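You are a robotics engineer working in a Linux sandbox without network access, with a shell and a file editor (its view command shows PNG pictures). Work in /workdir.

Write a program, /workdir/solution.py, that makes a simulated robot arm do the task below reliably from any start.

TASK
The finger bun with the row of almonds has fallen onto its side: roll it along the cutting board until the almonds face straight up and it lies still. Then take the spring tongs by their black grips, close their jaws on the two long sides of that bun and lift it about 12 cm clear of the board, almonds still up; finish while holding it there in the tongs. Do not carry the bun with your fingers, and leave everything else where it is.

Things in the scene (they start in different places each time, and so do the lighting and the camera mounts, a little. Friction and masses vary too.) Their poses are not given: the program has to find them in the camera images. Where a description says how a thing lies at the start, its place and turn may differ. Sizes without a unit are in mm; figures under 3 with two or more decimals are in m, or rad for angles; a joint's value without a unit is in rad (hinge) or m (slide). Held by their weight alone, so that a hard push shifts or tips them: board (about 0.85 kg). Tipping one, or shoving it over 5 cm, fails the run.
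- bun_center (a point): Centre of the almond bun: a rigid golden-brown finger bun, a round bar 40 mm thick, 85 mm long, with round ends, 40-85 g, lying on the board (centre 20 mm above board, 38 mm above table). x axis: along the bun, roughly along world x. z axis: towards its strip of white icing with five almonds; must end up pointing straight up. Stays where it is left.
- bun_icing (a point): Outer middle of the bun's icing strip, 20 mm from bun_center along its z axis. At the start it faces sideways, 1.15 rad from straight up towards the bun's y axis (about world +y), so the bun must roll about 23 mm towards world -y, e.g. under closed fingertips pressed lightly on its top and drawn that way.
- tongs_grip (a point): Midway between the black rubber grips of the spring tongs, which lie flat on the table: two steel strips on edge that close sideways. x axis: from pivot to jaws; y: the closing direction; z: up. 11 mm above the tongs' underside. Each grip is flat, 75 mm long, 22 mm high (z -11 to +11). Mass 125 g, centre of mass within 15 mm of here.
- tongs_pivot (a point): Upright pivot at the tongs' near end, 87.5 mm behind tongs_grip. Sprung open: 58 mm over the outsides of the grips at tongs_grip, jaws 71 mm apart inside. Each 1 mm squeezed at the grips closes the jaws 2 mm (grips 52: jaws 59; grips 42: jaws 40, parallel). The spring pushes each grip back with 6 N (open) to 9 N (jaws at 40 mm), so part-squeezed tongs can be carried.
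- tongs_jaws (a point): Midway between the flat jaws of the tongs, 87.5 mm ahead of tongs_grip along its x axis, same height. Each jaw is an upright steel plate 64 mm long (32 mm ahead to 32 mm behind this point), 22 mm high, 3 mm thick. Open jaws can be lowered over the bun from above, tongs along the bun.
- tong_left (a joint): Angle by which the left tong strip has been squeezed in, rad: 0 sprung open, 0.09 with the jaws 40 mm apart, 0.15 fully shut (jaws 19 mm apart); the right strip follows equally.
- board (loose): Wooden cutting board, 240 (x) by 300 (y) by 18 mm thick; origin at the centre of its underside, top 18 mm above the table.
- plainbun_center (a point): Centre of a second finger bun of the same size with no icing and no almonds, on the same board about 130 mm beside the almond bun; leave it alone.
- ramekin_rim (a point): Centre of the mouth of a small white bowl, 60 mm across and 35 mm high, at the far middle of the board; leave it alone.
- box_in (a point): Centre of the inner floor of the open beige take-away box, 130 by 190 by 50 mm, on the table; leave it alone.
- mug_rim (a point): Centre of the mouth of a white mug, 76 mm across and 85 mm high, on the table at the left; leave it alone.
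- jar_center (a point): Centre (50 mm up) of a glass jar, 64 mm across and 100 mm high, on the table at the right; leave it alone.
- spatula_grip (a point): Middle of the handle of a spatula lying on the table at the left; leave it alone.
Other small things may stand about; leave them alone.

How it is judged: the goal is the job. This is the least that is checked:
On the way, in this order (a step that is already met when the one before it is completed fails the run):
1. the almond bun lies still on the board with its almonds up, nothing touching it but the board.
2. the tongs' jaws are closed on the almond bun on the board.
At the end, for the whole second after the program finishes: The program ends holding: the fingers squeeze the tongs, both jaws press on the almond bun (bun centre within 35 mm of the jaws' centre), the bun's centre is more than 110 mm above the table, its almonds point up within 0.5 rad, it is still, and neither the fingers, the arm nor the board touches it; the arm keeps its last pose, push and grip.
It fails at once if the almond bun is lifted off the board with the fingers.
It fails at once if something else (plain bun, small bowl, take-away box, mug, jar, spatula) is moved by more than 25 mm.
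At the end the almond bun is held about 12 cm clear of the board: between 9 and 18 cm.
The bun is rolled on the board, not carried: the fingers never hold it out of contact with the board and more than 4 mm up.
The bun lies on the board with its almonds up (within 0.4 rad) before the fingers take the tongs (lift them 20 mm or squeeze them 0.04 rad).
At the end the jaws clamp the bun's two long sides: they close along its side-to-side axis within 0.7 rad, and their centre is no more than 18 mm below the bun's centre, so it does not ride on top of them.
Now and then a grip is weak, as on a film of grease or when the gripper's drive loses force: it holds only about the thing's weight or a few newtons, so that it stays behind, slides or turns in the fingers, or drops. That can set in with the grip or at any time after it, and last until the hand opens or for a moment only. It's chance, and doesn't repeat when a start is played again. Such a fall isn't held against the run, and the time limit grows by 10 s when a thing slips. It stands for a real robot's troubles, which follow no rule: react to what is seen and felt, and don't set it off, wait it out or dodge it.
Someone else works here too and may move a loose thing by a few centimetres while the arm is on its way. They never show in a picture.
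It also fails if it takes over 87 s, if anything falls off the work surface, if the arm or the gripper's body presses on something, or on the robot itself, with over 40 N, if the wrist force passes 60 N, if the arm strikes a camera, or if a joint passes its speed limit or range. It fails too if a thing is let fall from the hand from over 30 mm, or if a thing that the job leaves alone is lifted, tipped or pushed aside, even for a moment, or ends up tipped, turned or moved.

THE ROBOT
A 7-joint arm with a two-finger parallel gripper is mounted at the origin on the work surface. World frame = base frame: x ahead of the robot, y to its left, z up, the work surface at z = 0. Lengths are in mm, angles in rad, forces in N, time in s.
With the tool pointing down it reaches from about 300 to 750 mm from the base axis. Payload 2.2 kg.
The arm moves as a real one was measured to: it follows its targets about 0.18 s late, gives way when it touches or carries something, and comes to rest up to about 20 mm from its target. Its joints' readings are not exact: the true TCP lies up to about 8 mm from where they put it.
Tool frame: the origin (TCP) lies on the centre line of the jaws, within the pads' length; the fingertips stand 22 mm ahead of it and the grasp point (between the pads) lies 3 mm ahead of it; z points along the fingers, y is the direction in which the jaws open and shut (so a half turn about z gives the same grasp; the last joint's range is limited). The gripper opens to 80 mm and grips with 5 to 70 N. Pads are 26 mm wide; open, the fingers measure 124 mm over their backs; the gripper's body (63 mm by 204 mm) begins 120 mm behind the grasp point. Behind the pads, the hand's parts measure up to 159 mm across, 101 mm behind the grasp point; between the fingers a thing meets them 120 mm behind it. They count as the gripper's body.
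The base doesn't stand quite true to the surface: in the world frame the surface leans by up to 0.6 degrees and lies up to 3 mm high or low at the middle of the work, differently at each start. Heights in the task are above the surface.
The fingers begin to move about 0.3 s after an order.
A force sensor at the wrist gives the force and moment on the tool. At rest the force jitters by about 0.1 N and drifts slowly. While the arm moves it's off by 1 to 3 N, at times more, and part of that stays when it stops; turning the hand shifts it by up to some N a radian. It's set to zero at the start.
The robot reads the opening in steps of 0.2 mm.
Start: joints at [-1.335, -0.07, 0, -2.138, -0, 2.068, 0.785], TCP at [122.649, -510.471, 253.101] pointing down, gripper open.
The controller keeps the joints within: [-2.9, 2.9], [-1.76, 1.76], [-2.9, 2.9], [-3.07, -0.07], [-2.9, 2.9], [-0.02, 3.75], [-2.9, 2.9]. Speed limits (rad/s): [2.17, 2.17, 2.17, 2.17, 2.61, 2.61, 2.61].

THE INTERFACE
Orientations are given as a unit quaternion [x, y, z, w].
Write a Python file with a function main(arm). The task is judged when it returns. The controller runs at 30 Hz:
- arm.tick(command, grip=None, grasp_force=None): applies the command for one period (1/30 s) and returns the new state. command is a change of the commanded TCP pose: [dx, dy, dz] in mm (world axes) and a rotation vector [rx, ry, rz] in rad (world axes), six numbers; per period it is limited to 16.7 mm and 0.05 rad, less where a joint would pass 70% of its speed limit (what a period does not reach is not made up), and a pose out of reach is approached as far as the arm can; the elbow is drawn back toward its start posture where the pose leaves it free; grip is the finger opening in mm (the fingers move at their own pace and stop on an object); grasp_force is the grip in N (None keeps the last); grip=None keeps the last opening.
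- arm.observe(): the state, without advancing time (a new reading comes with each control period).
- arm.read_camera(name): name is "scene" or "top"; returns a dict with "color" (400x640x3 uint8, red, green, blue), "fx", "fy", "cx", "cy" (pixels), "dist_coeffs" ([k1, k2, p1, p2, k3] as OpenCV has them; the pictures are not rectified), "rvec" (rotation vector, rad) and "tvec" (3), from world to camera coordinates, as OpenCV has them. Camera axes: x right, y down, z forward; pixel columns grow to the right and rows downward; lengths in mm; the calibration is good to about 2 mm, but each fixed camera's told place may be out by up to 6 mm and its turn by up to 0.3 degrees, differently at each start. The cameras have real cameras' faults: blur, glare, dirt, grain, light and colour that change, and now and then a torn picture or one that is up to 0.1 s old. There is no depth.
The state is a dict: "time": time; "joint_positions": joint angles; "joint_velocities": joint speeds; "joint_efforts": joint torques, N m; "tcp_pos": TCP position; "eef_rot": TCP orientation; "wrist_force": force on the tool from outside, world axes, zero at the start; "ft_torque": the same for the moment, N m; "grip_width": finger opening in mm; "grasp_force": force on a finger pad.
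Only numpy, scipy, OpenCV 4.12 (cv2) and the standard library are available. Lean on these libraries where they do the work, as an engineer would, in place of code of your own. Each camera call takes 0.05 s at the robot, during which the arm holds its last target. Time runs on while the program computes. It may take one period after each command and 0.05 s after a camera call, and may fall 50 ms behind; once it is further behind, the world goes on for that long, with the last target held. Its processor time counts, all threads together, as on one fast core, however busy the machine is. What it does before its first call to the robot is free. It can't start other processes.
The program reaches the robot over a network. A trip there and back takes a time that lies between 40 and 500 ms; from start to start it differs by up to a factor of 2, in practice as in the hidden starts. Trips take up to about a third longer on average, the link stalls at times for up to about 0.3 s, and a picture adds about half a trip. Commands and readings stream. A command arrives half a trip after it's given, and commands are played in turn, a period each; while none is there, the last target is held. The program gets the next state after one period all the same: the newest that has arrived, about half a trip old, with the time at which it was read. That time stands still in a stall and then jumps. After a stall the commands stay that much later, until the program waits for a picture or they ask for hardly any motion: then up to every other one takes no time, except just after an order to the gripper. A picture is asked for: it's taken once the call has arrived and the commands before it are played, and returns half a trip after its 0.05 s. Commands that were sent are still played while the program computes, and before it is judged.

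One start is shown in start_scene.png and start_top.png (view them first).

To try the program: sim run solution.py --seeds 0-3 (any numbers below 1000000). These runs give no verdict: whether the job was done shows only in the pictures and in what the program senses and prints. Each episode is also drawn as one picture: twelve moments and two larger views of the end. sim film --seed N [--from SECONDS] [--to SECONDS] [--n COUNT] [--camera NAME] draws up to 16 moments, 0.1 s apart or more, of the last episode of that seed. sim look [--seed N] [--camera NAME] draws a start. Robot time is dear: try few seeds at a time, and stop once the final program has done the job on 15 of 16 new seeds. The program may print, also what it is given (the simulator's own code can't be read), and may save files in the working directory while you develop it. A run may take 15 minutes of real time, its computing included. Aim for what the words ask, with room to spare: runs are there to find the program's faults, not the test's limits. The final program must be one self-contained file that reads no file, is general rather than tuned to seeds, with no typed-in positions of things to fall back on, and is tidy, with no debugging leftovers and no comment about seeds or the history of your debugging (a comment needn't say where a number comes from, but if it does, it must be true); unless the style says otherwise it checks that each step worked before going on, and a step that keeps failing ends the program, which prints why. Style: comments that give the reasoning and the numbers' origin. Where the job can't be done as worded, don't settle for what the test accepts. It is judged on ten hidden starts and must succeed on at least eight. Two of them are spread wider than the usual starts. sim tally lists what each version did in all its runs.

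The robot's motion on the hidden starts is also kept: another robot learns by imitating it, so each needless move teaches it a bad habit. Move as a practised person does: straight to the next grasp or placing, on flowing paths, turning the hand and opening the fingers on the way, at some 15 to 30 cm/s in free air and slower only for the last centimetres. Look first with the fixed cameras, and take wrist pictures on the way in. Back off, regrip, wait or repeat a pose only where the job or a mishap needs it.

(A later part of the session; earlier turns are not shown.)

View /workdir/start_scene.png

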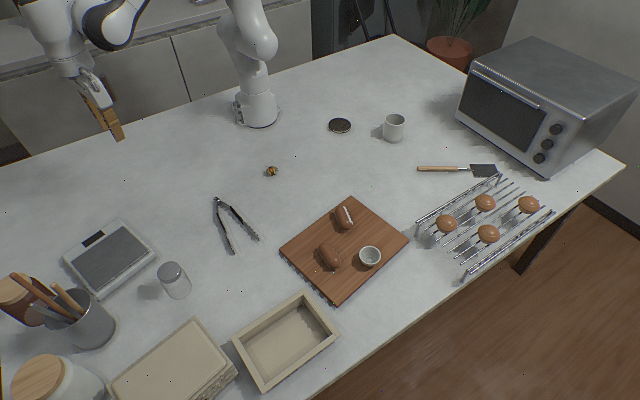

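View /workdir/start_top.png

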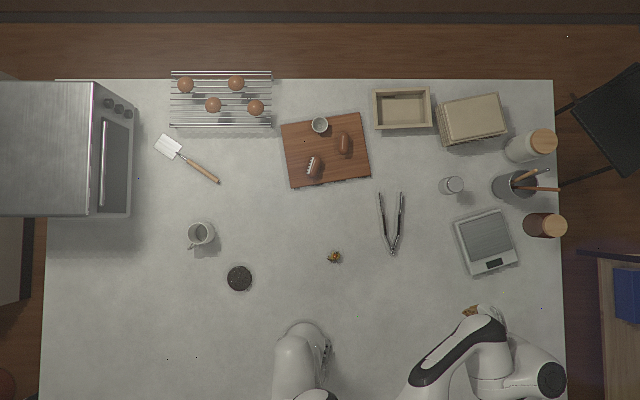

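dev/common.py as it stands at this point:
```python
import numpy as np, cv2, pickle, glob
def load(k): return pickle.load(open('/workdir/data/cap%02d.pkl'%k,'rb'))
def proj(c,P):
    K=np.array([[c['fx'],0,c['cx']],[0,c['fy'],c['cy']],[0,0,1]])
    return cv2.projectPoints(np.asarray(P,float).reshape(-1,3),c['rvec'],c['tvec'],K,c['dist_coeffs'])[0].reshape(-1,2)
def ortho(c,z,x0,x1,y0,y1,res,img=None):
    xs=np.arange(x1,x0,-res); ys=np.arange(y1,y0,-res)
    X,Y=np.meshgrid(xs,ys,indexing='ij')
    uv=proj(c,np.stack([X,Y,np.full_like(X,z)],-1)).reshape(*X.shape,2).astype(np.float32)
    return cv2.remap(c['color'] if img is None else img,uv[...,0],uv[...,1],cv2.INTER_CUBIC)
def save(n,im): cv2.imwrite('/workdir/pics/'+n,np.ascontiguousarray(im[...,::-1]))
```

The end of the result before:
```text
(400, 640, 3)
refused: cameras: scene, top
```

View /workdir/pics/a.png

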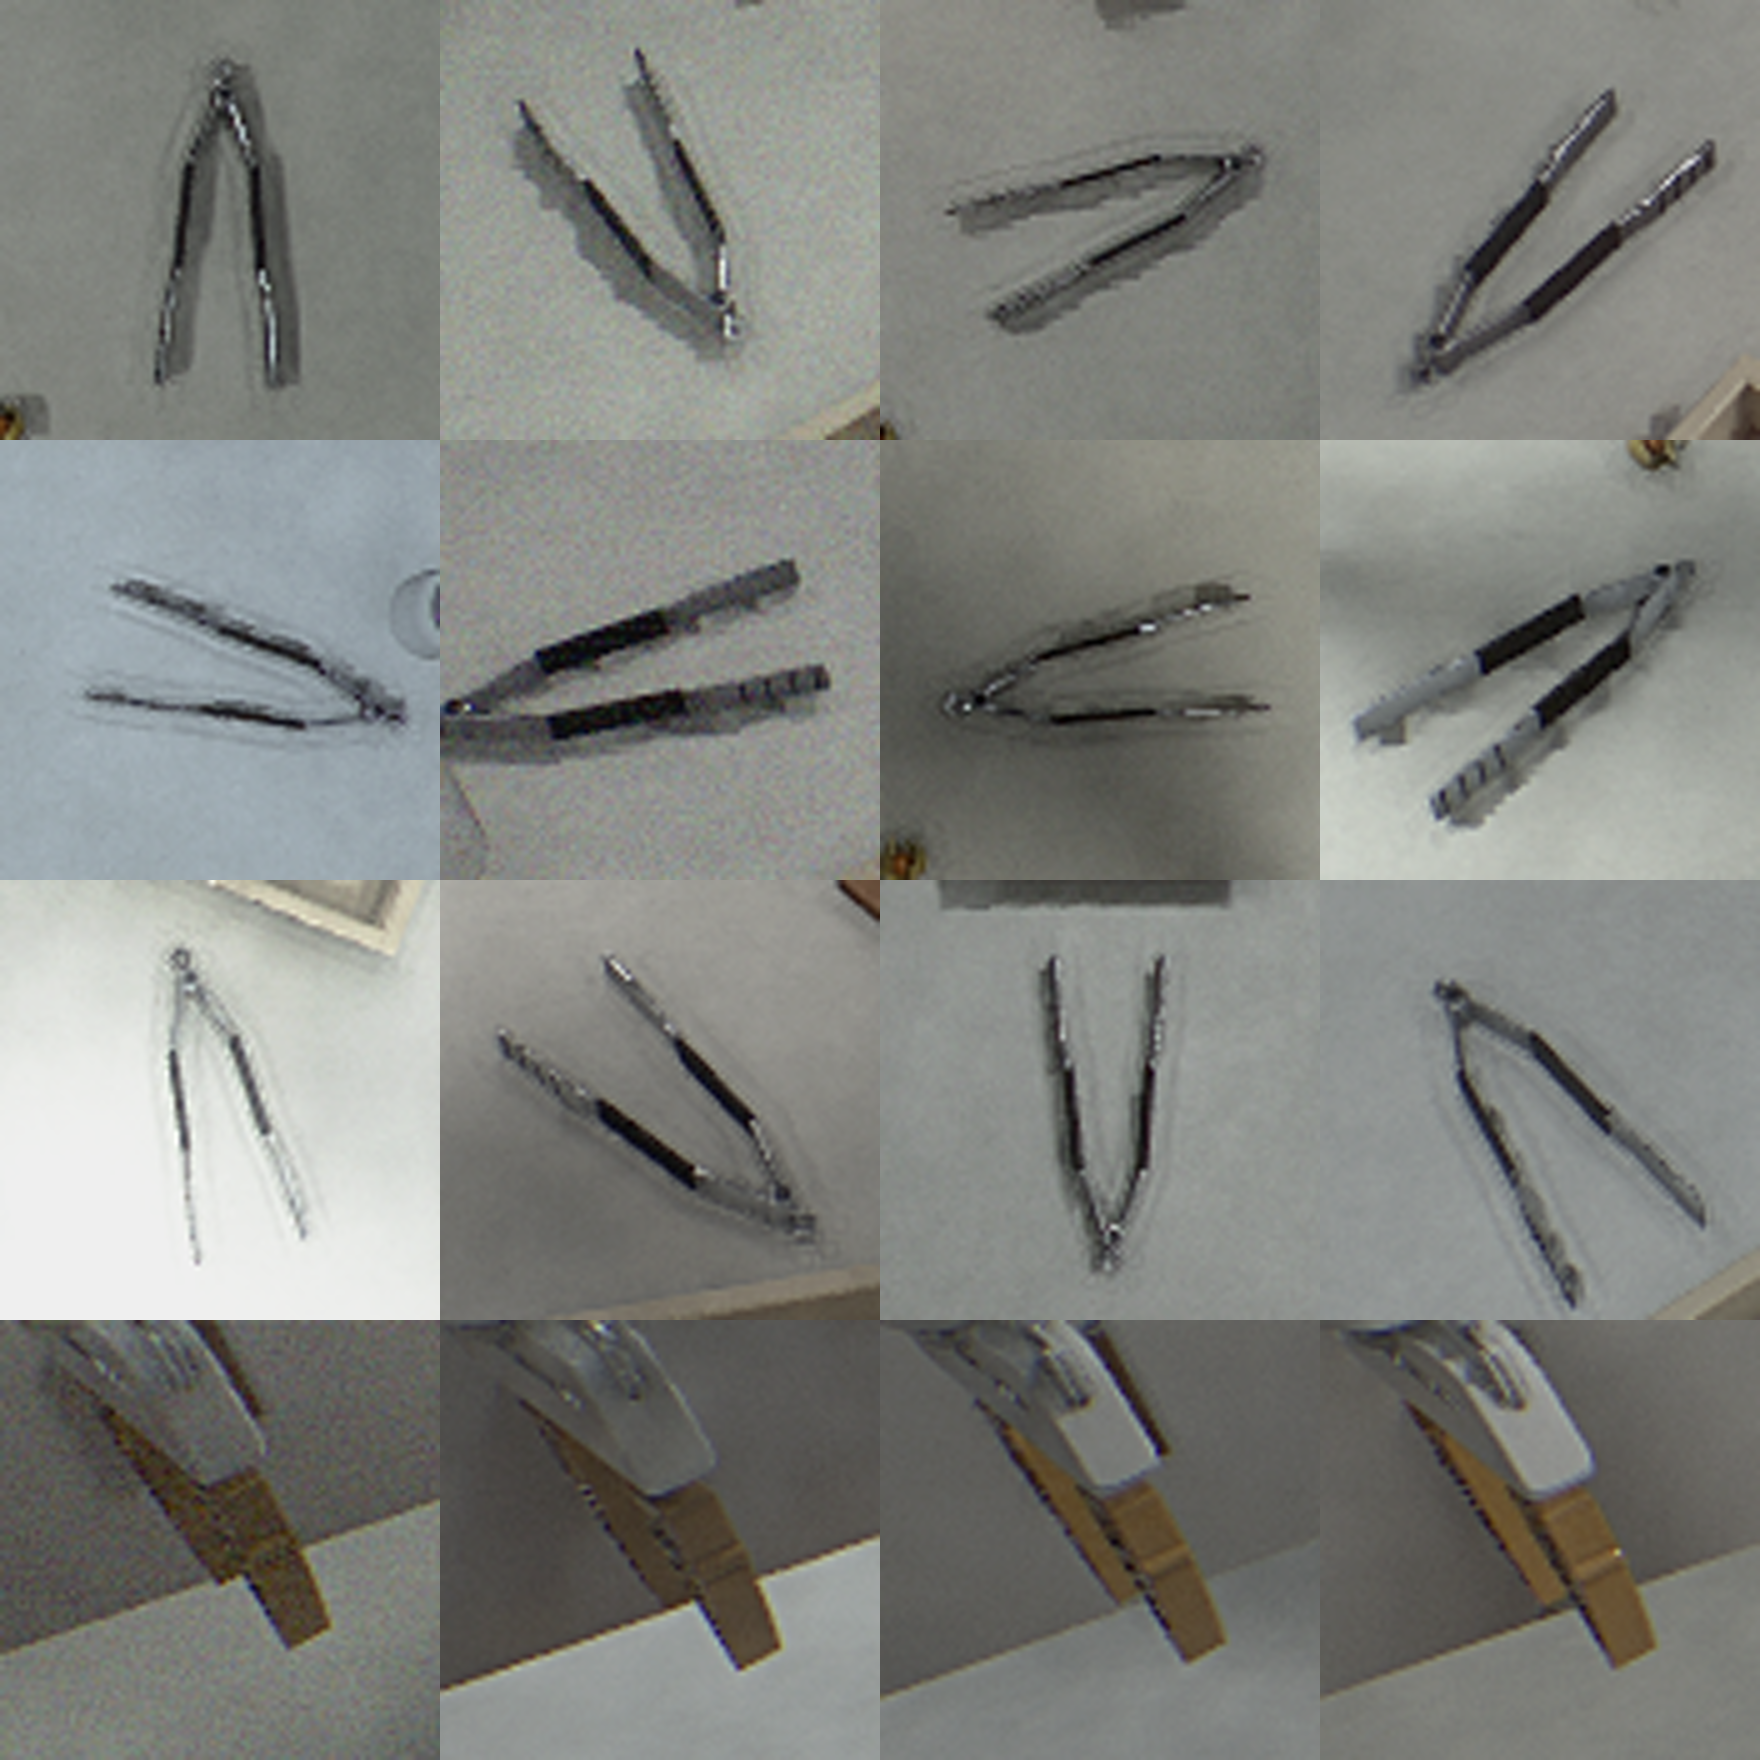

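```bash
cd /workdir; cat > dev/probe.py <<'E'
import numpy as np, pickle
from scipy.spatial.transform import Rotation as R
def down(y): return R.from_euler('z',y)*R.from_euler('x',np.pi)
def main(arm):
    s=arm.observe(); log=[]; pics=[]
    st={'p':np.array([122.649,-510.471,253.101]),'r':down(-1.335),'s':s}
    def tick(p,r,g=None):
        s=arm.tick(np.r_[p-st['p'],(r*st['r'].inv()).as_rotvec()],grip=g,grasp_force=20)
        st.update(p=p,r=r,s=s); log.append((p.copy(),r.as_quat(),s))
    def move(p,y,T,g=None,hold=0.6):
        p0,r0=st['p'],st['r']; p=np.array(p,float); rv=(down(y)*r0.inv()).as_rotvec(); n=int(T*30)
        for i in range(1,n+1):
            u=i/n; u=u**3*(10-15*u+6*u*u); tick(p0+(p-p0)*u,R.from_rotvec(rv*u)*r0,g)
        for i in range(int(hold*30)): tick(st['p'],st['r'],g)
    def pic():
        a=arm.read_camera('scene'); b=arm.read_camera('top'); pics.append((a,b,arm.observe()))
    move([400,-250,100],-0.4,2.2,80,1.0); pic()
    move([400,-250,100],0.4,1.2,80); pic()
    move([400,-250,100],1.2,1.2,80); pic()
    move([400,-250,100],1.2,0.3,0,1.2); pic()
    move([400,-250,100],-0.4,2.0,0); pic()
    move([360,-250,45],-0.4,1.0,0); pic()
    for i in range(150):
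        tick(st['p']+[0,0,-0.4],st['r'])
        if st['s']['wrist_force'][2]>12: break
    move(st['p'],-0.4,0.5); pic()
    move(st['p']+[0,0,30],-0.4,2.0)
    for i in range(60): tick(st['p']+[0,0.4,0],st['r'])
    for i in range(60): tick(st['p']+[0,-0.4,0],st['r'])
    for i in range(60): tick(st['p']+[0.4,0,0],st['r'])
    for i in range(60): tick(st['p']+[-0.4,0,0],st['r'])
    move([550,100,130],0,2.0,0); pic()
    pickle.dump((log,pics),open('/workdir/data/probe.pkl','wb'))
E
sim run dev/probe.py --seeds 2; cd dev; cat > v4.py <<'E'
from common import *
from scipy.spatial.transform import Rotation as R
np.set_printoptions(precision=1,suppress=True,linewidth=200)
log,pics=pickle.load(open('../data/probe.pkl','rb'))
for i,(p,q,s) in enumerate(log):
    if i%6==0: print(i,'%.2f'%s['time'],p,s['tcp_pos']-p,(R.from_quat(s['eef_rot'])*R.from_quat(q).inv()).as_rotvec()*1000,s['wrist_force'],s['grip_width'],round(s['grasp_force'],1))
ims=[]
for a,b,s in pics:
  for c in (a,b):
    p=proj(c,s['tcp_pos']+[0,0,30])[0].astype(int)
    ims.append(cv2.resize(c['color'][p[1]-44:p[1]+44,p[0]-44:p[0]+44],None,fx=5,fy=5,interpolation=cv2.INTER_CUBIC))
    for u in proj(c,s['tcp_pos']+R.from_quat(s['eef_rot']).apply([[a,b*s['grip_width']/2,22] for a in(-13,13) for b in (-1,1)])):
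        cv2.circle(ims[-1],tuple(((u-p+44.5)*5).astype(int)),2,(255,0,0),-1)
save('a.png',np.vstack([np.hstack(ims[i:i+4]) for i in range(0,16,4)]))
E
python3 v4.py
```

View /workdir/pics/a.png

```text
seed 2: ran (35.63 s)
  peaks (forces smoothed over 0.04 s; joint_speed as a share of its limit): {'wrist_N': 16.32, 'joint_speed': 0.56}; upsets: ['tongs was moved 19 mm at 14.3 s']
seed 2 drawn, picture: /workdir/pics/film_29_2.png
1 run
0 0.00 [ 122.7 -510.5  253.1] [-0.3  1.4 -1.4] [3.1 0.8 0. ] [0. 0. 0.] 80.541 0.0
6 0.03 [ 125.5 -507.8  251.6] [-3.1 -1.2  0.1] [ 3.1  0.8 -9.4] [-0.2 -0.1  0.1] 80.541 0.0
12 0.38 [ 138.1 -496.   244.6] [-15.8 -13.1   7.1] [  3.1   0.9 -52. ] [-0.2 -0.1  0.1] 80.22699999999999 0.0
18 0.58 [ 163.5 -472.1  230.5] [-40.  -35.1  19.4] [   6.7    2.2 -134.6] [-0.1 -0.2  0.6] 80.07000000000001 0.0
24 0.77 [ 200.7 -437.2  210. ] [-66.1 -61.6  32.1] [  16.7    7.6 -234. ] [-0.4 -1.4 -0.2] 80.07000000000001 0.0
30 0.98 [ 245.6 -395.   185.2] [-81.6 -82.4  39.5] [  19.8   14.2 -298.8] [-0.8 -0.4  1.6] 80.07000000000001 0.0
36 1.18 [ 292.5 -350.9  159.3] [-91.8 -94.1  46. ] [  16.1   21.  -337.7] [-1.2 -1.1 -0.1] 80.07000000000001 0.0
42 1.38 [ 335.4 -310.6  135.6] [-88.4 -90.6  45.6] [  12.    22.  -332.5] [ 0.2 -1.3 -1.4] 80.07000000000001 0.0
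48 1.58 [ 369.  -279.1  117.1] [-74.6 -72.4  39.5] [   4.6   20.5 -282.3] [ 0.3  1.9 -0.4] 80.07000000000001 0.0
54 1.78 [ 390.2 -259.2  105.4] [-56.2 -48.5  32. ] [  -3.7   16.4 -210.4] [ 0.5  1.3 -1. ] 80.07000000000001 0.0
60 1.98 [ 398.9 -251.   100.6] [-32.8 -22.9  18.8] [   0.9    9.9 -130.6] [-0.2  1.5 -0.6] 80.07000000000001 0.0
66 2.18 [ 400. -250.  100.] [-15.5  -1.7   4.8] [  8.6   6.9 -65.5] [ 1.   2.3 -0.3] 80.07000000000001 0.0
72 2.38 [ 400. -250.  100.] [-8.3  7.7 -1.5] [ 10.2   7.8 -33.1] [-0.2  0.6 -0.3] 80.07000000000001 0.0
78 2.58 [ 400. -250.  100.] [-6.4  8.9 -1.6] [ 10.    7.  -25.5] [-0.1  0.7 -0.4] 80.07000000000001 0.0
84 2.77 [ 400. -250.  100.] [-6.6  7.9 -1.4] [  9.7   6.4 -24.8] [ 0.3  0.6 -0.1] 80.07000000000001 0.0
90 2.98 [ 400. -250.  100.] [-6.6  7.8 -1.3] [  9.7   6.3 -24.6] [ 0.1  0.4 -0.2] 80.07000000000001 0.0
96 3.71 [ 400. -250.  100.] [-6.5  7.9 -1.3] [  9.8   6.2 -24.5] [0.3 0.6 0.1] 80.07000000000001 0.0
102 3.91 [ 400. -250.  100.] [-6.6  7.8 -1.4] [  9.6   6.5 -67.4] [0.4 0.3 0.1] 80.07000000000001 0.0
108 4.13 [ 400. -250.  100.] [-6.6  7.8 -1.3] [   9.2    7.1 -210.2] [0.  0.3 0.3] 80.07000000000001 0.0
114 4.31 [ 400. -250.  100.] [-6.6  7.8 -1.3] [   8.6    7.8 -369.3] [ 0.5  0.6 -0. ] 80.07000000000001 0.0
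120 4.53 [ 400. -250.  100.] [-6.8  7.4 -1.4] [   8.6    7.9 -384.4] [-1.2  1.   0.7] 80.07000000000001 0.0
126 4.72 [ 400. -250.  100.] [-7.   7.  -1.3] [   9.     7.4 -271.6] [0.5 0.9 0.3] 80.07000000000001 0.0
132 4.93 [ 400. -250.  100.] [-7.   7.1 -1.3] [   9.6    6.6 -108.1] [-0.8  0.9 -0.2] 80.07000000000001 0.0
138 5.12 [ 400. -250.  100.] [-6.8  7.5 -1.3] [  9.7   6.3 -53.4] [-0.3  0.6 -0.4] 80.07000000000001 0.0
144 5.31 [ 400. -250.  100.] [-6.6  7.8 -1.3] [  9.8   6.2 -29.3] [-0.6  1.2 -0.2] 80.07000000000001 0.0
150 6.11 [ 400. -250.  100.] [-6.5  7.9 -1.3] [  9.9   6.1 -23.8] [-0.8  1.   0.3] 80.07000000000001 0.0
156 6.33 [ 400. -250.  100.] [-6.6  7.8 -1.3] [  9.7   6.4 -66.8] [-0.7  1.   0.4] 80.07000000000001 0.0
162 6.52 [ 400. -250.  100.] [-6.6  7.8 -1.3] [   9.3    7.1 -211.7] [-1.   0.6  0. ] 80.07000000000001 0.0
168 6.72 [ 400. -250.  100.] [-6.6  7.8 -1.3] [   8.8    7.8 -356.7] [ 0.5  1.5 -1.1] 80.07000000000001 0.0
174 6.92 [ 400. -250.  100.] [-6.9  7.4 -1.3] [   8.7    7.8 -374.4] [-0.4  1.   1. ] 80.07000000000001 0.0
180 7.10 [ 400. -250.  100.] [-7.   7.1 -1.3] [   9.     7.4 -289.6] [-0.9  1.2  0.5] 80.07000000000001 0.0
186 7.32 [ 400. -250.  100.] [-7.1  7.  -1.3] [   9.6    6.6 -111.5] [-2.1  0.7 -0.2] 80.07000000000001 0.0
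192 7.53 [ 400. -250.  100.] [-6.9  7.4 -1.4] [  9.9   6.3 -37.6] [-0.9  1.1  0.3] 80.07000000000001 0.0
198 7.72 [ 400. -250.  100.] [-6.6  7.8 -1.4] [ 10.    6.2 -25.7] [-1.1  0.8 -0.5] 80.07000000000001 0.0
204 8.40 [ 400. -250.  100.] [-6.6  7.9 -1.4] [ 10.1   6.3 -23.5] [-1.2  0.9 -0.2] 80.07000000000001 0.0
210 8.58 [ 400. -250.  100.] [-6.6  7.8 -1.4] [ 10.    6.2 -23.5] [-1.2  0.9 -0.3] 80.07000000000001 0.0
216 8.79 [ 400. -250.  100.] [-6.6  7.8 -1.4] [ 10.    6.3 -23.5] [-1.2  0.8  0. ] 79.599 0.0
222 8.98 [ 400. -250.  100.] [-6.6  7.9 -1.4] [ 10.1   6.3 -23.4] [-1.1  0.8 -0.2] 63.428 0.0
228 9.19 [ 400. -250.  100.] [-6.6  7.8 -1.4] [ 10.    6.2 -23.4] [-1.1  0.8 -0.1] 42.704 0.0
234 9.39 [ 400. -250.  100.] [-6.6  7.9 -1.4] [ 10.1   6.3 -23.3] [-0.9  0.8 -0.1] 22.608 0.0
240 9.58 [ 400. -250.  100.] [-6.6  7.8 -1.4] [ 10.1   6.3 -23.4] [-1.   0.8 -0.2] 3.611 0.0
246 9.80 [ 400. -250.  100.] [-6.6  7.8 -1.4] [ 10.1   6.3 -23.4] [-1.   0.7 -0.1] 0.471 0.0
252 10.52 [ 400. -250.  100.] [-6.6  7.8 -1.4] [ 10.1   6.3 -19.1] [-1.1  0.7 -0.5] 0.471 0.0
258 10.72 [ 400. -250.  100.] [-6.7  7.8 -1.5] [10.3  6.  33.4] [-1.   1.  -0.3] 0.471 0.0
264 10.92 [ 400. -250.  100.] [-7.2  6.8 -1.4] [ 10.6   5.3 167.8] [-1.1  0.6  0.2] 0.471 0.0
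270 11.11 [ 400. -250.  100.] [-8.1  5.5 -1.5] [ 11.1   4.5 318.9] [-1.9  1.2  0.6] 0.471 0.0
276 11.31 [ 400. -250.  100.] [-7.8  5.9 -1.4] [ 11.4   3.8 436.2] [-1.4  0.5  0.2] 0.471 0.0
282 11.50 [ 400. -250.  100.] [-7.5  6.5 -1.5] [ 11.6   3.5 501. ] [-1.   1.  -0.4] 0.471 0.0
288 11.70 [ 400. -250.  100.] [-7.4  6.7 -1.5] [ 11.5   3.6 481.8] [-0.5  1.2 -0.1] 0.471 0.0
294 11.92 [ 400. -250.  100.] [-7.3  6.7 -1.5] [ 11.2   4.2 370.4] [-0.   0.9  0.4] 0.471 0.0
300 12.12 [ 400. -250.  100.] [-7.3  6.6 -1.4] [ 10.9   4.8 241.1] [ 0.1  0.8 -1.1] 0.471 0.0
306 12.31 [ 400. -250.  100.] [-7.5  6.4 -1.4] [ 10.5   5.5 116.5] [ 0.5  0.5 -0.1] 0.471 0.0
312 12.51 [ 400. -250.  100.] [-7.7  6.1 -1.4] [10.4  5.9 38.5] [ 0.3  0.1 -0.1] 0.471 0.0
318 12.72 [ 400. -250.  100.] [-7.9  5.8 -1.4] [10.3  6.  18.6] [-0.   0.3  0.2] 0.471 0.0
324 12.91 [ 400. -250.  100.] [-7.9  5.7 -1.4] [10.3  6.  15.9] [-0.1  0.4  0. ] 0.471 0.0
330 13.57 [ 399.2 -250.    98.9] [-7.2  5.7 -0.4] [10.3  6.  15.4] [-0.2  0.3  0. ] 0.471 0.0
336 13.78 [ 391.6 -250.    88.5] [ 0.4  5.7 10.1] [10.3  6.  15.3] [0.1 0.5 0.2] 0.471 0.0
342 13.97 [ 377.5 -250.    69.1] [14.1  4.5 27.2] [10.4  6.1 12.7] [0.1 0.9 0.7] 0.471 0.0
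348 14.17 [ 364.9 -250.    51.7] [20.8  3.1 31.1] [9.7 5.4 3.1] [1.8 0.2 1.1] 0.471 0.0
354 14.37 [ 360.1 -250.    45.1] [12.3  4.6 16.1] [10.2  7.9 -9.7] [ 0.7  0.  -0.4] 0.471 0.0
360 14.57 [ 360. -250.   45.] [2.6 6.3 1.5] [ 11.3  11.  -17.9] [-0.7  1.2 -0. ] 0.471 0.0
366 14.78 [ 360. -250.   45.] [ 0.6  6.5 -1.3] [ 11.4  11.5 -19.4] [0.3 0.6 0. ] 0.471 0.0
372 14.97 [ 360. -250.   45.] [ 0.7  6.4 -1.2] [ 11.1  11.1 -19.4] [ 0.2  0.3 -0.2] 0.471 0.0
378 15.62 [ 360.  -250.    43.4] [0.7 6.3 0.4] [ 11.1  11.1 -19.7] [0.2 0.7 0. ] 0.471 0.0
384 15.82 [ 360. -250.   41.] [0.8 6.3 2.8] [ 10.8  10.7 -19.5] [0.2 0.9 0.1] 0.471 0.0
390 16.02 [ 360.  -250.    38.6] [1.  6.  4.8] [  9.9   9.4 -19.9] [0.  0.7 0.5] 0.471 0.0
396 16.23 [ 360.  -250.    36.2] [0.7 5.9 4.9] [  9.7   9.4 -20.2] [0.2 0.4 0.4] 0.471 0.0
402 16.42 [ 360.  -250.    33.8] [0.6 5.8 4.8] [  9.7   9.6 -20.3] [0.3 0.5 0. ] 0.471 0.0
408 16.62 [ 360.  -250.    31.4] [0.5 5.8 4.7] [  9.6   9.7 -20.3] [-0.3  0.9 -0.2] 0.471 0.0
414 16.79 [ 360. -250.   29.] [0.4 5.7 5. ] [  9.4   9.7 -20.3] [ 0.   0.1 -0.2] 0.471 0.0
420 17.02 [ 360.  -250.    26.6] [0.3 5.6 4.8] [  9.4   9.9 -20.5] [ 0.4  0.5 -0.3] 0.471 0.0
426 17.19 [ 360.  -250.    24.2] [0.1 5.6 5.8] [  9.4  10.2 -20.5] [-0.2  0.4 -0.2] 0.471 0.0
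432 17.40 [ 360.  -250.    21.8] [0.2 5.5 6.4] [  9.1   9.8 -20.5] [-0.2  0.7 -0.2] 0.471 0.0
438 17.62 [ 360.  -250.    19.4] [-0.   5.4  6.1] [  8.9   9.9 -20.7] [0.3 0.3 0.1] 0.471 0.0
444 17.82 [ 360. -250.   17.] [-0.2  5.5  5.9] [  8.9  10.1 -20.8] [0.1 0.9 0.7] 0.471 0.4
450 18.02 [ 360.  -250.    14.6] [-0.1  5.4  8. ] [  8.6   9.7 -20.7] [-1.2  1.3  4.2] 0.471 1.9
456 18.23 [ 360.  -250.    12.2] [-0.1  5.4 10.3] [  8.4   9.5 -20.7] [-1.4  1.7  5.2] 0.471 2.5
462 18.41 [ 360.  -250.     9.8] [-0.1  5.4 12.6] [  7.9   8.8 -20.7] [-1.6  2.3  7.1] 0.471 3.4
468 18.62 [ 360.  -250.     7.4] [-0.1  5.4 14.8] [  7.3   8.  -20.7] [-2.6  2.6  9. ] 0.471 4.4
474 18.82 [ 360. -250.    5.] [-0.1  5.4 17.1] [  6.8   7.1 -20.6] [-2.8  3.2 11.2] 0.471 5.5
480 18.97 [ 360.  -250.     4.2] [-0.1  5.4 17.8] [  6.4   6.5 -20.7] [-3.2  3.7 12.6] 0.471 6.2
486 19.22 [ 360.  -250.     4.2] [-0.1  5.4 17.7] [  5.7   5.5 -20.7] [-4.   4.1 15.1] 0.471 7.5
492 19.41 [ 360.  -250.     4.2] [-0.1  5.4 17.7] [  5.6   5.4 -20.7] [-4.2  4.2 15.5] 0.471 7.7
498 19.62 [ 360.  -250.     4.2] [-0.1  5.4 17.7] [  5.6   5.4 -20.7] [-4.3  4.1 15.6] 0.471 7.7
504 19.82 [ 360.  -250.     4.2] [-0.1  5.3 17.7] [  5.6   5.3 -20.7] [-4.1  4.2 15.7] 0.471 7.7
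510 20.46 [ 360.  -250.     4.2] [-0.1  5.4 17.7] [  5.6   5.4 -20.7] [-4.2  4.3 15.6] 0.471 7.7
516 20.66 [ 360.  -250.     4.6] [-0.1  5.4 17.3] [  5.6   5.4 -20.7] [-4.1  4.1 15.5] 0.471 7.7
522 20.84 [ 360.  -250.     6.3] [-0.1  5.4 15.5] [  5.6   5.4 -20.7] [-4.1  4.1 15.5] 0.471 7.7
528 21.05 [ 360.  -250.     9.8] [-0.1  5.4 12.1] [  5.6   5.4 -20.7] [-4.1  4.3 15.7] 0.471 7.7
534 21.25 [ 360.  -250.    14.6] [-0.1  5.4  7.3] [  5.6   5.3 -20.7] [-4.   4.1 15.6] 0.471 7.7
540 21.46 [ 360.  -250.    20.1] [-0.   5.3  1.9] [  5.4   5.2 -20.8] [-4.2  4.2 13.9] 0.471 6.9
546 21.64 [ 360.  -250.    25.5] [ 0.1  5.2 -3.3] [  5.2   4.8 -20.8] [-4.1  4.2 10.8] 0.471 5.4
552 21.86 [ 360.  -250.    29.9] [ 0.2  5.1 -7.5] [  4.9   4.3 -20.8] [-3.   3.3  6.6] 0.471 3.2
558 22.06 [ 360.  -250.    32.8] [  0.2   5.1 -10.1] [  4.9   4.2 -20.9] [-0.5  1.3  1.7] 0.471 0.9
564 22.25 [ 360. -250.   34.] [  0.4   4.7 -10.9] [  4.3   3.4 -21.3] [0.  0.5 0.1] 0.471 0.0
570 22.45 [ 360.  -250.    34.2] [ 0.9  3.9 -9.8] [  2.8   1.  -21.9] [-0.1  0.2 -0. ] 0.471 0.0
576 22.66 [ 360.  -250.    34.2] [ 1.4  3.5 -8.8] [  1.6  -0.8 -21.8] [-0.1  0.1 -0.3] 0.471 0.0
582 22.83 [ 360.  -250.    34.2] [ 1.5  3.5 -8.7] [  1.5  -1.  -21.7] [-0.3  0.2 -0.3] 0.471 0.0
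588 23.05 [ 360.  -249.6   34.2] [ 1.5  3.1 -8.7] [  1.5  -1.1 -21.8] [-0.3  0.2 -0. ] 0.471 0.0
594 23.26 [ 360.  -247.2   34.2] [ 1.5  0.7 -8.7] [  1.5  -1.  -21.8] [-0.3  0.2 -0.1] 0.471 0.0
600 23.43 [ 360.  -244.8   34.2] [ 1.6 -1.5 -8.8] [  1.6  -1.  -21.4] [-0.1  0.  -0.1] 0.471 0.0
606 23.65 [ 360.  -242.4   34.2] [ 2.4 -2.7 -8.7] [  1.9  -1.3 -18.2] [0.1 0.5 0.1] 0.471 0.0
612 23.86 [ 360.  -240.    34.2] [ 3.3 -3.9 -8.7] [  2.1  -1.7 -15. ] [-0.   0.2  0.6] 0.471 0.0
618 24.06 [ 360.  -237.6   34.2] [ 4.2 -5.1 -8.6] [  2.3  -2.  -12.1] [0.  0.4 0.4] 0.471 0.0
624 24.24 [ 360.  -235.2   34.2] [ 4.1 -6.  -8.6] [ 3.  -1.6 -9.4] [0.3 0.7 0.4] 0.471 0.0
630 24.46 [ 360.  -232.8   34.2] [ 3.6 -6.2 -8.6] [ 3.9 -0.9 -6.2] [0.3 0.3 0.2] 0.471 0.0
636 24.65 [ 360.  -230.4   34.2] [ 3.2 -6.7 -8.5] [ 4.7 -0.4 -3.4] [ 0.3 -0.   0.2] 0.471 0.0
642 24.86 [ 360.  -228.    34.2] [ 2.7 -7.  -8.4] [ 5.4  0.3 -0.1] [-0.1  0.2  0.4] 0.471 0.0
648 25.06 [ 360.  -226.4   34.2] [ 2.4 -6.3 -8.4] [6.  1.1 4. ] [-0.1  0.4 -0.4] 0.471 0.0
654 25.25 [ 360.  -228.8   34.2] [ 2.1 -1.7 -8.3] [6.6 1.9 8. ] [ 0.1  0.4 -0.7] 0.471 0.0
660 25.45 [ 360.  -231.2   34.2] [ 2.1  1.7 -8.2] [6.7 1.9 9.7] [-0.1  0.5 -0.5] 0.471 0.0
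666 25.66 [ 360.  -233.6   34.2] [ 2.1  4.1 -8.1] [6.6 1.8 9.7] [-0.1  0.5  0. ] 0.471 0.0
672 25.86 [ 360.  -236.    34.2] [ 2.1  6.5 -8.1] [6.6 1.8 9.8] [ 0.   0.4 -0.4] 0.471 0.0
678 26.05 [ 360.  -238.4   34.2] [ 1.7  8.4 -8.1] [6.5 1.9 8.5] [ 0.2  0.7 -0. ] 0.471 0.0
684 26.26 [ 360.  -240.8   34.2] [ 0.9  9.4 -8.1] [6.2 2.1 5. ] [-0.2  0.1 -0.1] 0.471 0.0
690 26.37 [ 360.  -243.2   34.2] [ 0.4 11.1 -8.1] [6.1 2.3 3.2] [-0.3  0.3 -0.6] 0.471 0.0
696 26.66 [ 360.  -245.6   34.2] [-0.8 11.4 -8.1] [ 5.7  2.2 -2.4] [-0.2  0.1 -0.1] 0.471 0.0
702 26.85 [ 360.  -248.    34.2] [-0.9 12.3 -7.7] [ 4.9  1.3 -5.3] [-0.1 -0.1  0.3] 0.471 0.0
708 27.05 [ 360.4 -250.    34.2] [-1.1 12.1 -7. ] [ 3.6 -0.6 -9.1] [-0.   0.4 -0.2] 0.471 0.0
714 27.25 [ 362.8 -250.    34.2] [-3.3  9.9 -6.3] [  2.3  -2.3 -13.1] [ 0.2  0.5 -0.4] 0.471 0.0
720 27.46 [ 365.2 -250.    34.2] [-5.4  7.7 -5.5] [  0.8  -4.3 -16.9] [-0.4  0.1 -0.2] 0.471 0.0
726 27.65 [ 367.6 -250.    34.2] [-6.4  6.7 -4.6] [ -0.8  -6.7 -16.9] [-0.3  0.3  0.1] 0.471 0.0
732 27.85 [ 370.  -250.    34.2] [-7.3  5.7 -3.6] [ -2.   -8.5 -16.9] [-0.4  0.3  0. ] 0.471 0.0
738 28.05 [ 372.4 -250.    34.2] [-8.4  4.8 -2.5] [ -2.5  -9.4 -16.9] [-0.2  0.5 -0.4] 0.471 0.0
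744 28.26 [ 374.8 -250.    34.2] [-9.4  3.9 -1.4] [ -3.  -10.2 -16.8] [0.1 0.5 0.1] 0.471 0.0
750 28.46 [ 377.2 -250.    34.2] [-10.2   3.2  -0.7] [ -3.3 -10.8 -16.1] [ 0.4  0.5 -0. ] 0.471 0.0
756 28.65 [ 379.6 -250.    34.2] [-10.5   2.9  -0.7] [ -3.1 -11.  -14.3] [0.5 0.3 0.1] 0.471 0.0
762 28.85 [ 382.  -250.    34.2] [-10.7   2.7  -0.9] [ -2.9 -10.9 -11.9] [0.3 0.6 0.5] 0.471 0.0
768 29.06 [ 383.6 -250.    34.2] [-9.8  2.6 -0.9] [ -2.7 -11.   -9.3] [ 0.1  0.3 -0. ] 0.471 0.0
774 29.25 [ 381.2 -250.    34.2] [-5.2  2.5 -0.9] [ -2.6 -11.   -6.8] [-0.2  0.2  0.2] 0.471 0.0
780 29.45 [ 378.8 -250.    34.2] [-0.7  2.4 -1. ] [ -2.5 -11.   -4.5] [0.  0.5 0.4] 0.471 0.0
786 29.66 [ 376.4 -250.    34.2] [ 1.6  2.5 -1.3] [ -2.1 -10.4  -4.5] [-0.4  0.4  0.3] 0.471 0.0
792 29.84 [ 374.  -250.    34.2] [ 3.9  2.5 -1.3] [ -1.8 -10.   -4.5] [-0.5  0.5  0. ] 0.471 0.0
798 30.06 [ 371.6 -250.    34.2] [ 6.1  2.6 -1.4] [-1.4 -9.4 -4.5] [-0.6  0.4  0.1] 0.471 0.0
804 30.24 [ 369.2 -250.    34.2] [ 8.4  2.7 -1.4] [-1.1 -8.9 -4.5] [-0.2  0.4  0.2] 0.471 0.0
810 30.46 [ 366.8 -250.    34.2] [ 9.9  3.  -1.8] [-0.4 -7.7 -5.1] [-0.5  0.3 -0.1] 0.471 0.0
816 30.63 [ 364.4 -250.    34.2] [10.4  3.2 -2.8] [ 1.  -5.1 -6.8] [-0.6  0.3 -0. ] 0.471 0.0
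822 30.63 [ 362.  -250.    34.2] [12.8  3.2 -2.8] [ 1.  -5.1 -6.8] [-0.6  0.3 -0. ] 0.471 0.0
828 31.06 [ 360.  -250.    34.2] [10.2  3.4 -4.9] [  4.4   0.5 -12. ] [ 0.3  0.3 -0. ] 0.471 0.0
834 31.25 [ 362.5 -245.4   35.5] [ 6.2 -1.2 -6.9] [  5.5   2.3 -19. ] [ 0.2  0.2 -0.2] 0.471 0.0
840 31.46 [ 373.6 -225.    41.1] [ -7.3 -21.4 -13.5] [  7.2   5.3 -45. ] [ 0.3  0.5 -0.1] 0.471 0.0
846 31.65 [ 395.3 -185.    52. ] [-30.1 -61.2 -25. ] [  8.    6.8 -91.6] [ 0.4  0.7 -0.2] 0.471 0.0
852 31.86 [ 425.9 -128.7   67.4] [ -55.9 -111.1  -38.6] [   7.2    3.5 -138.8] [-0.3  0.1 -0.4] 0.471 0.0
858 32.06 [460.9 -64.1  85.1] [ -72.9 -146.5  -49.2] [   8.4   -1.2 -158.1] [-0.5  1.  -0.8] 0.471 0.0
864 32.26 [495.1  -1.2 102.3] [ -81.5 -155.5  -53.4] [  10.8   -2.5 -169.7] [ 0.6 -0.6 -0.2] 0.471 0.0
870 32.46 [523.1  50.4 116.4] [ -79.6 -141.6  -49.2] [  11.7   -4.  -157.4] [-0.3  1.8 -0.3] 0.471 0.0
876 32.63 [541.3  83.9 125.6] [ -70.  -117.2  -39.1] [  12.7   -7.2 -131.6] [-0.3  0.3 -0.4] 0.471 0.0
882 32.86 [549.   98.2 129.5] [-46.9 -66.5 -18. ] [  8.9 -14.  -71.9] [-0.5  2.2  0.2] 0.471 0.0
888 33.04 [550. 100. 130.] [-27.4 -29.2  -7.6] [ 10.1 -13.8 -27.8] [-0.2  1.4  1. ] 0.471 0.0
894 33.26 [550. 100. 130.] [-11.8  -3.5  -3.6] [14.4 -9.7  2.8] [0.3 1.2 0.2] 0.471 0.0
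900 33.45 [550. 100. 130.] [-6.4  3.4 -3.5] [17.1 -6.9 11.1] [-0.   1.  -0.2] 0.471 0.0
```

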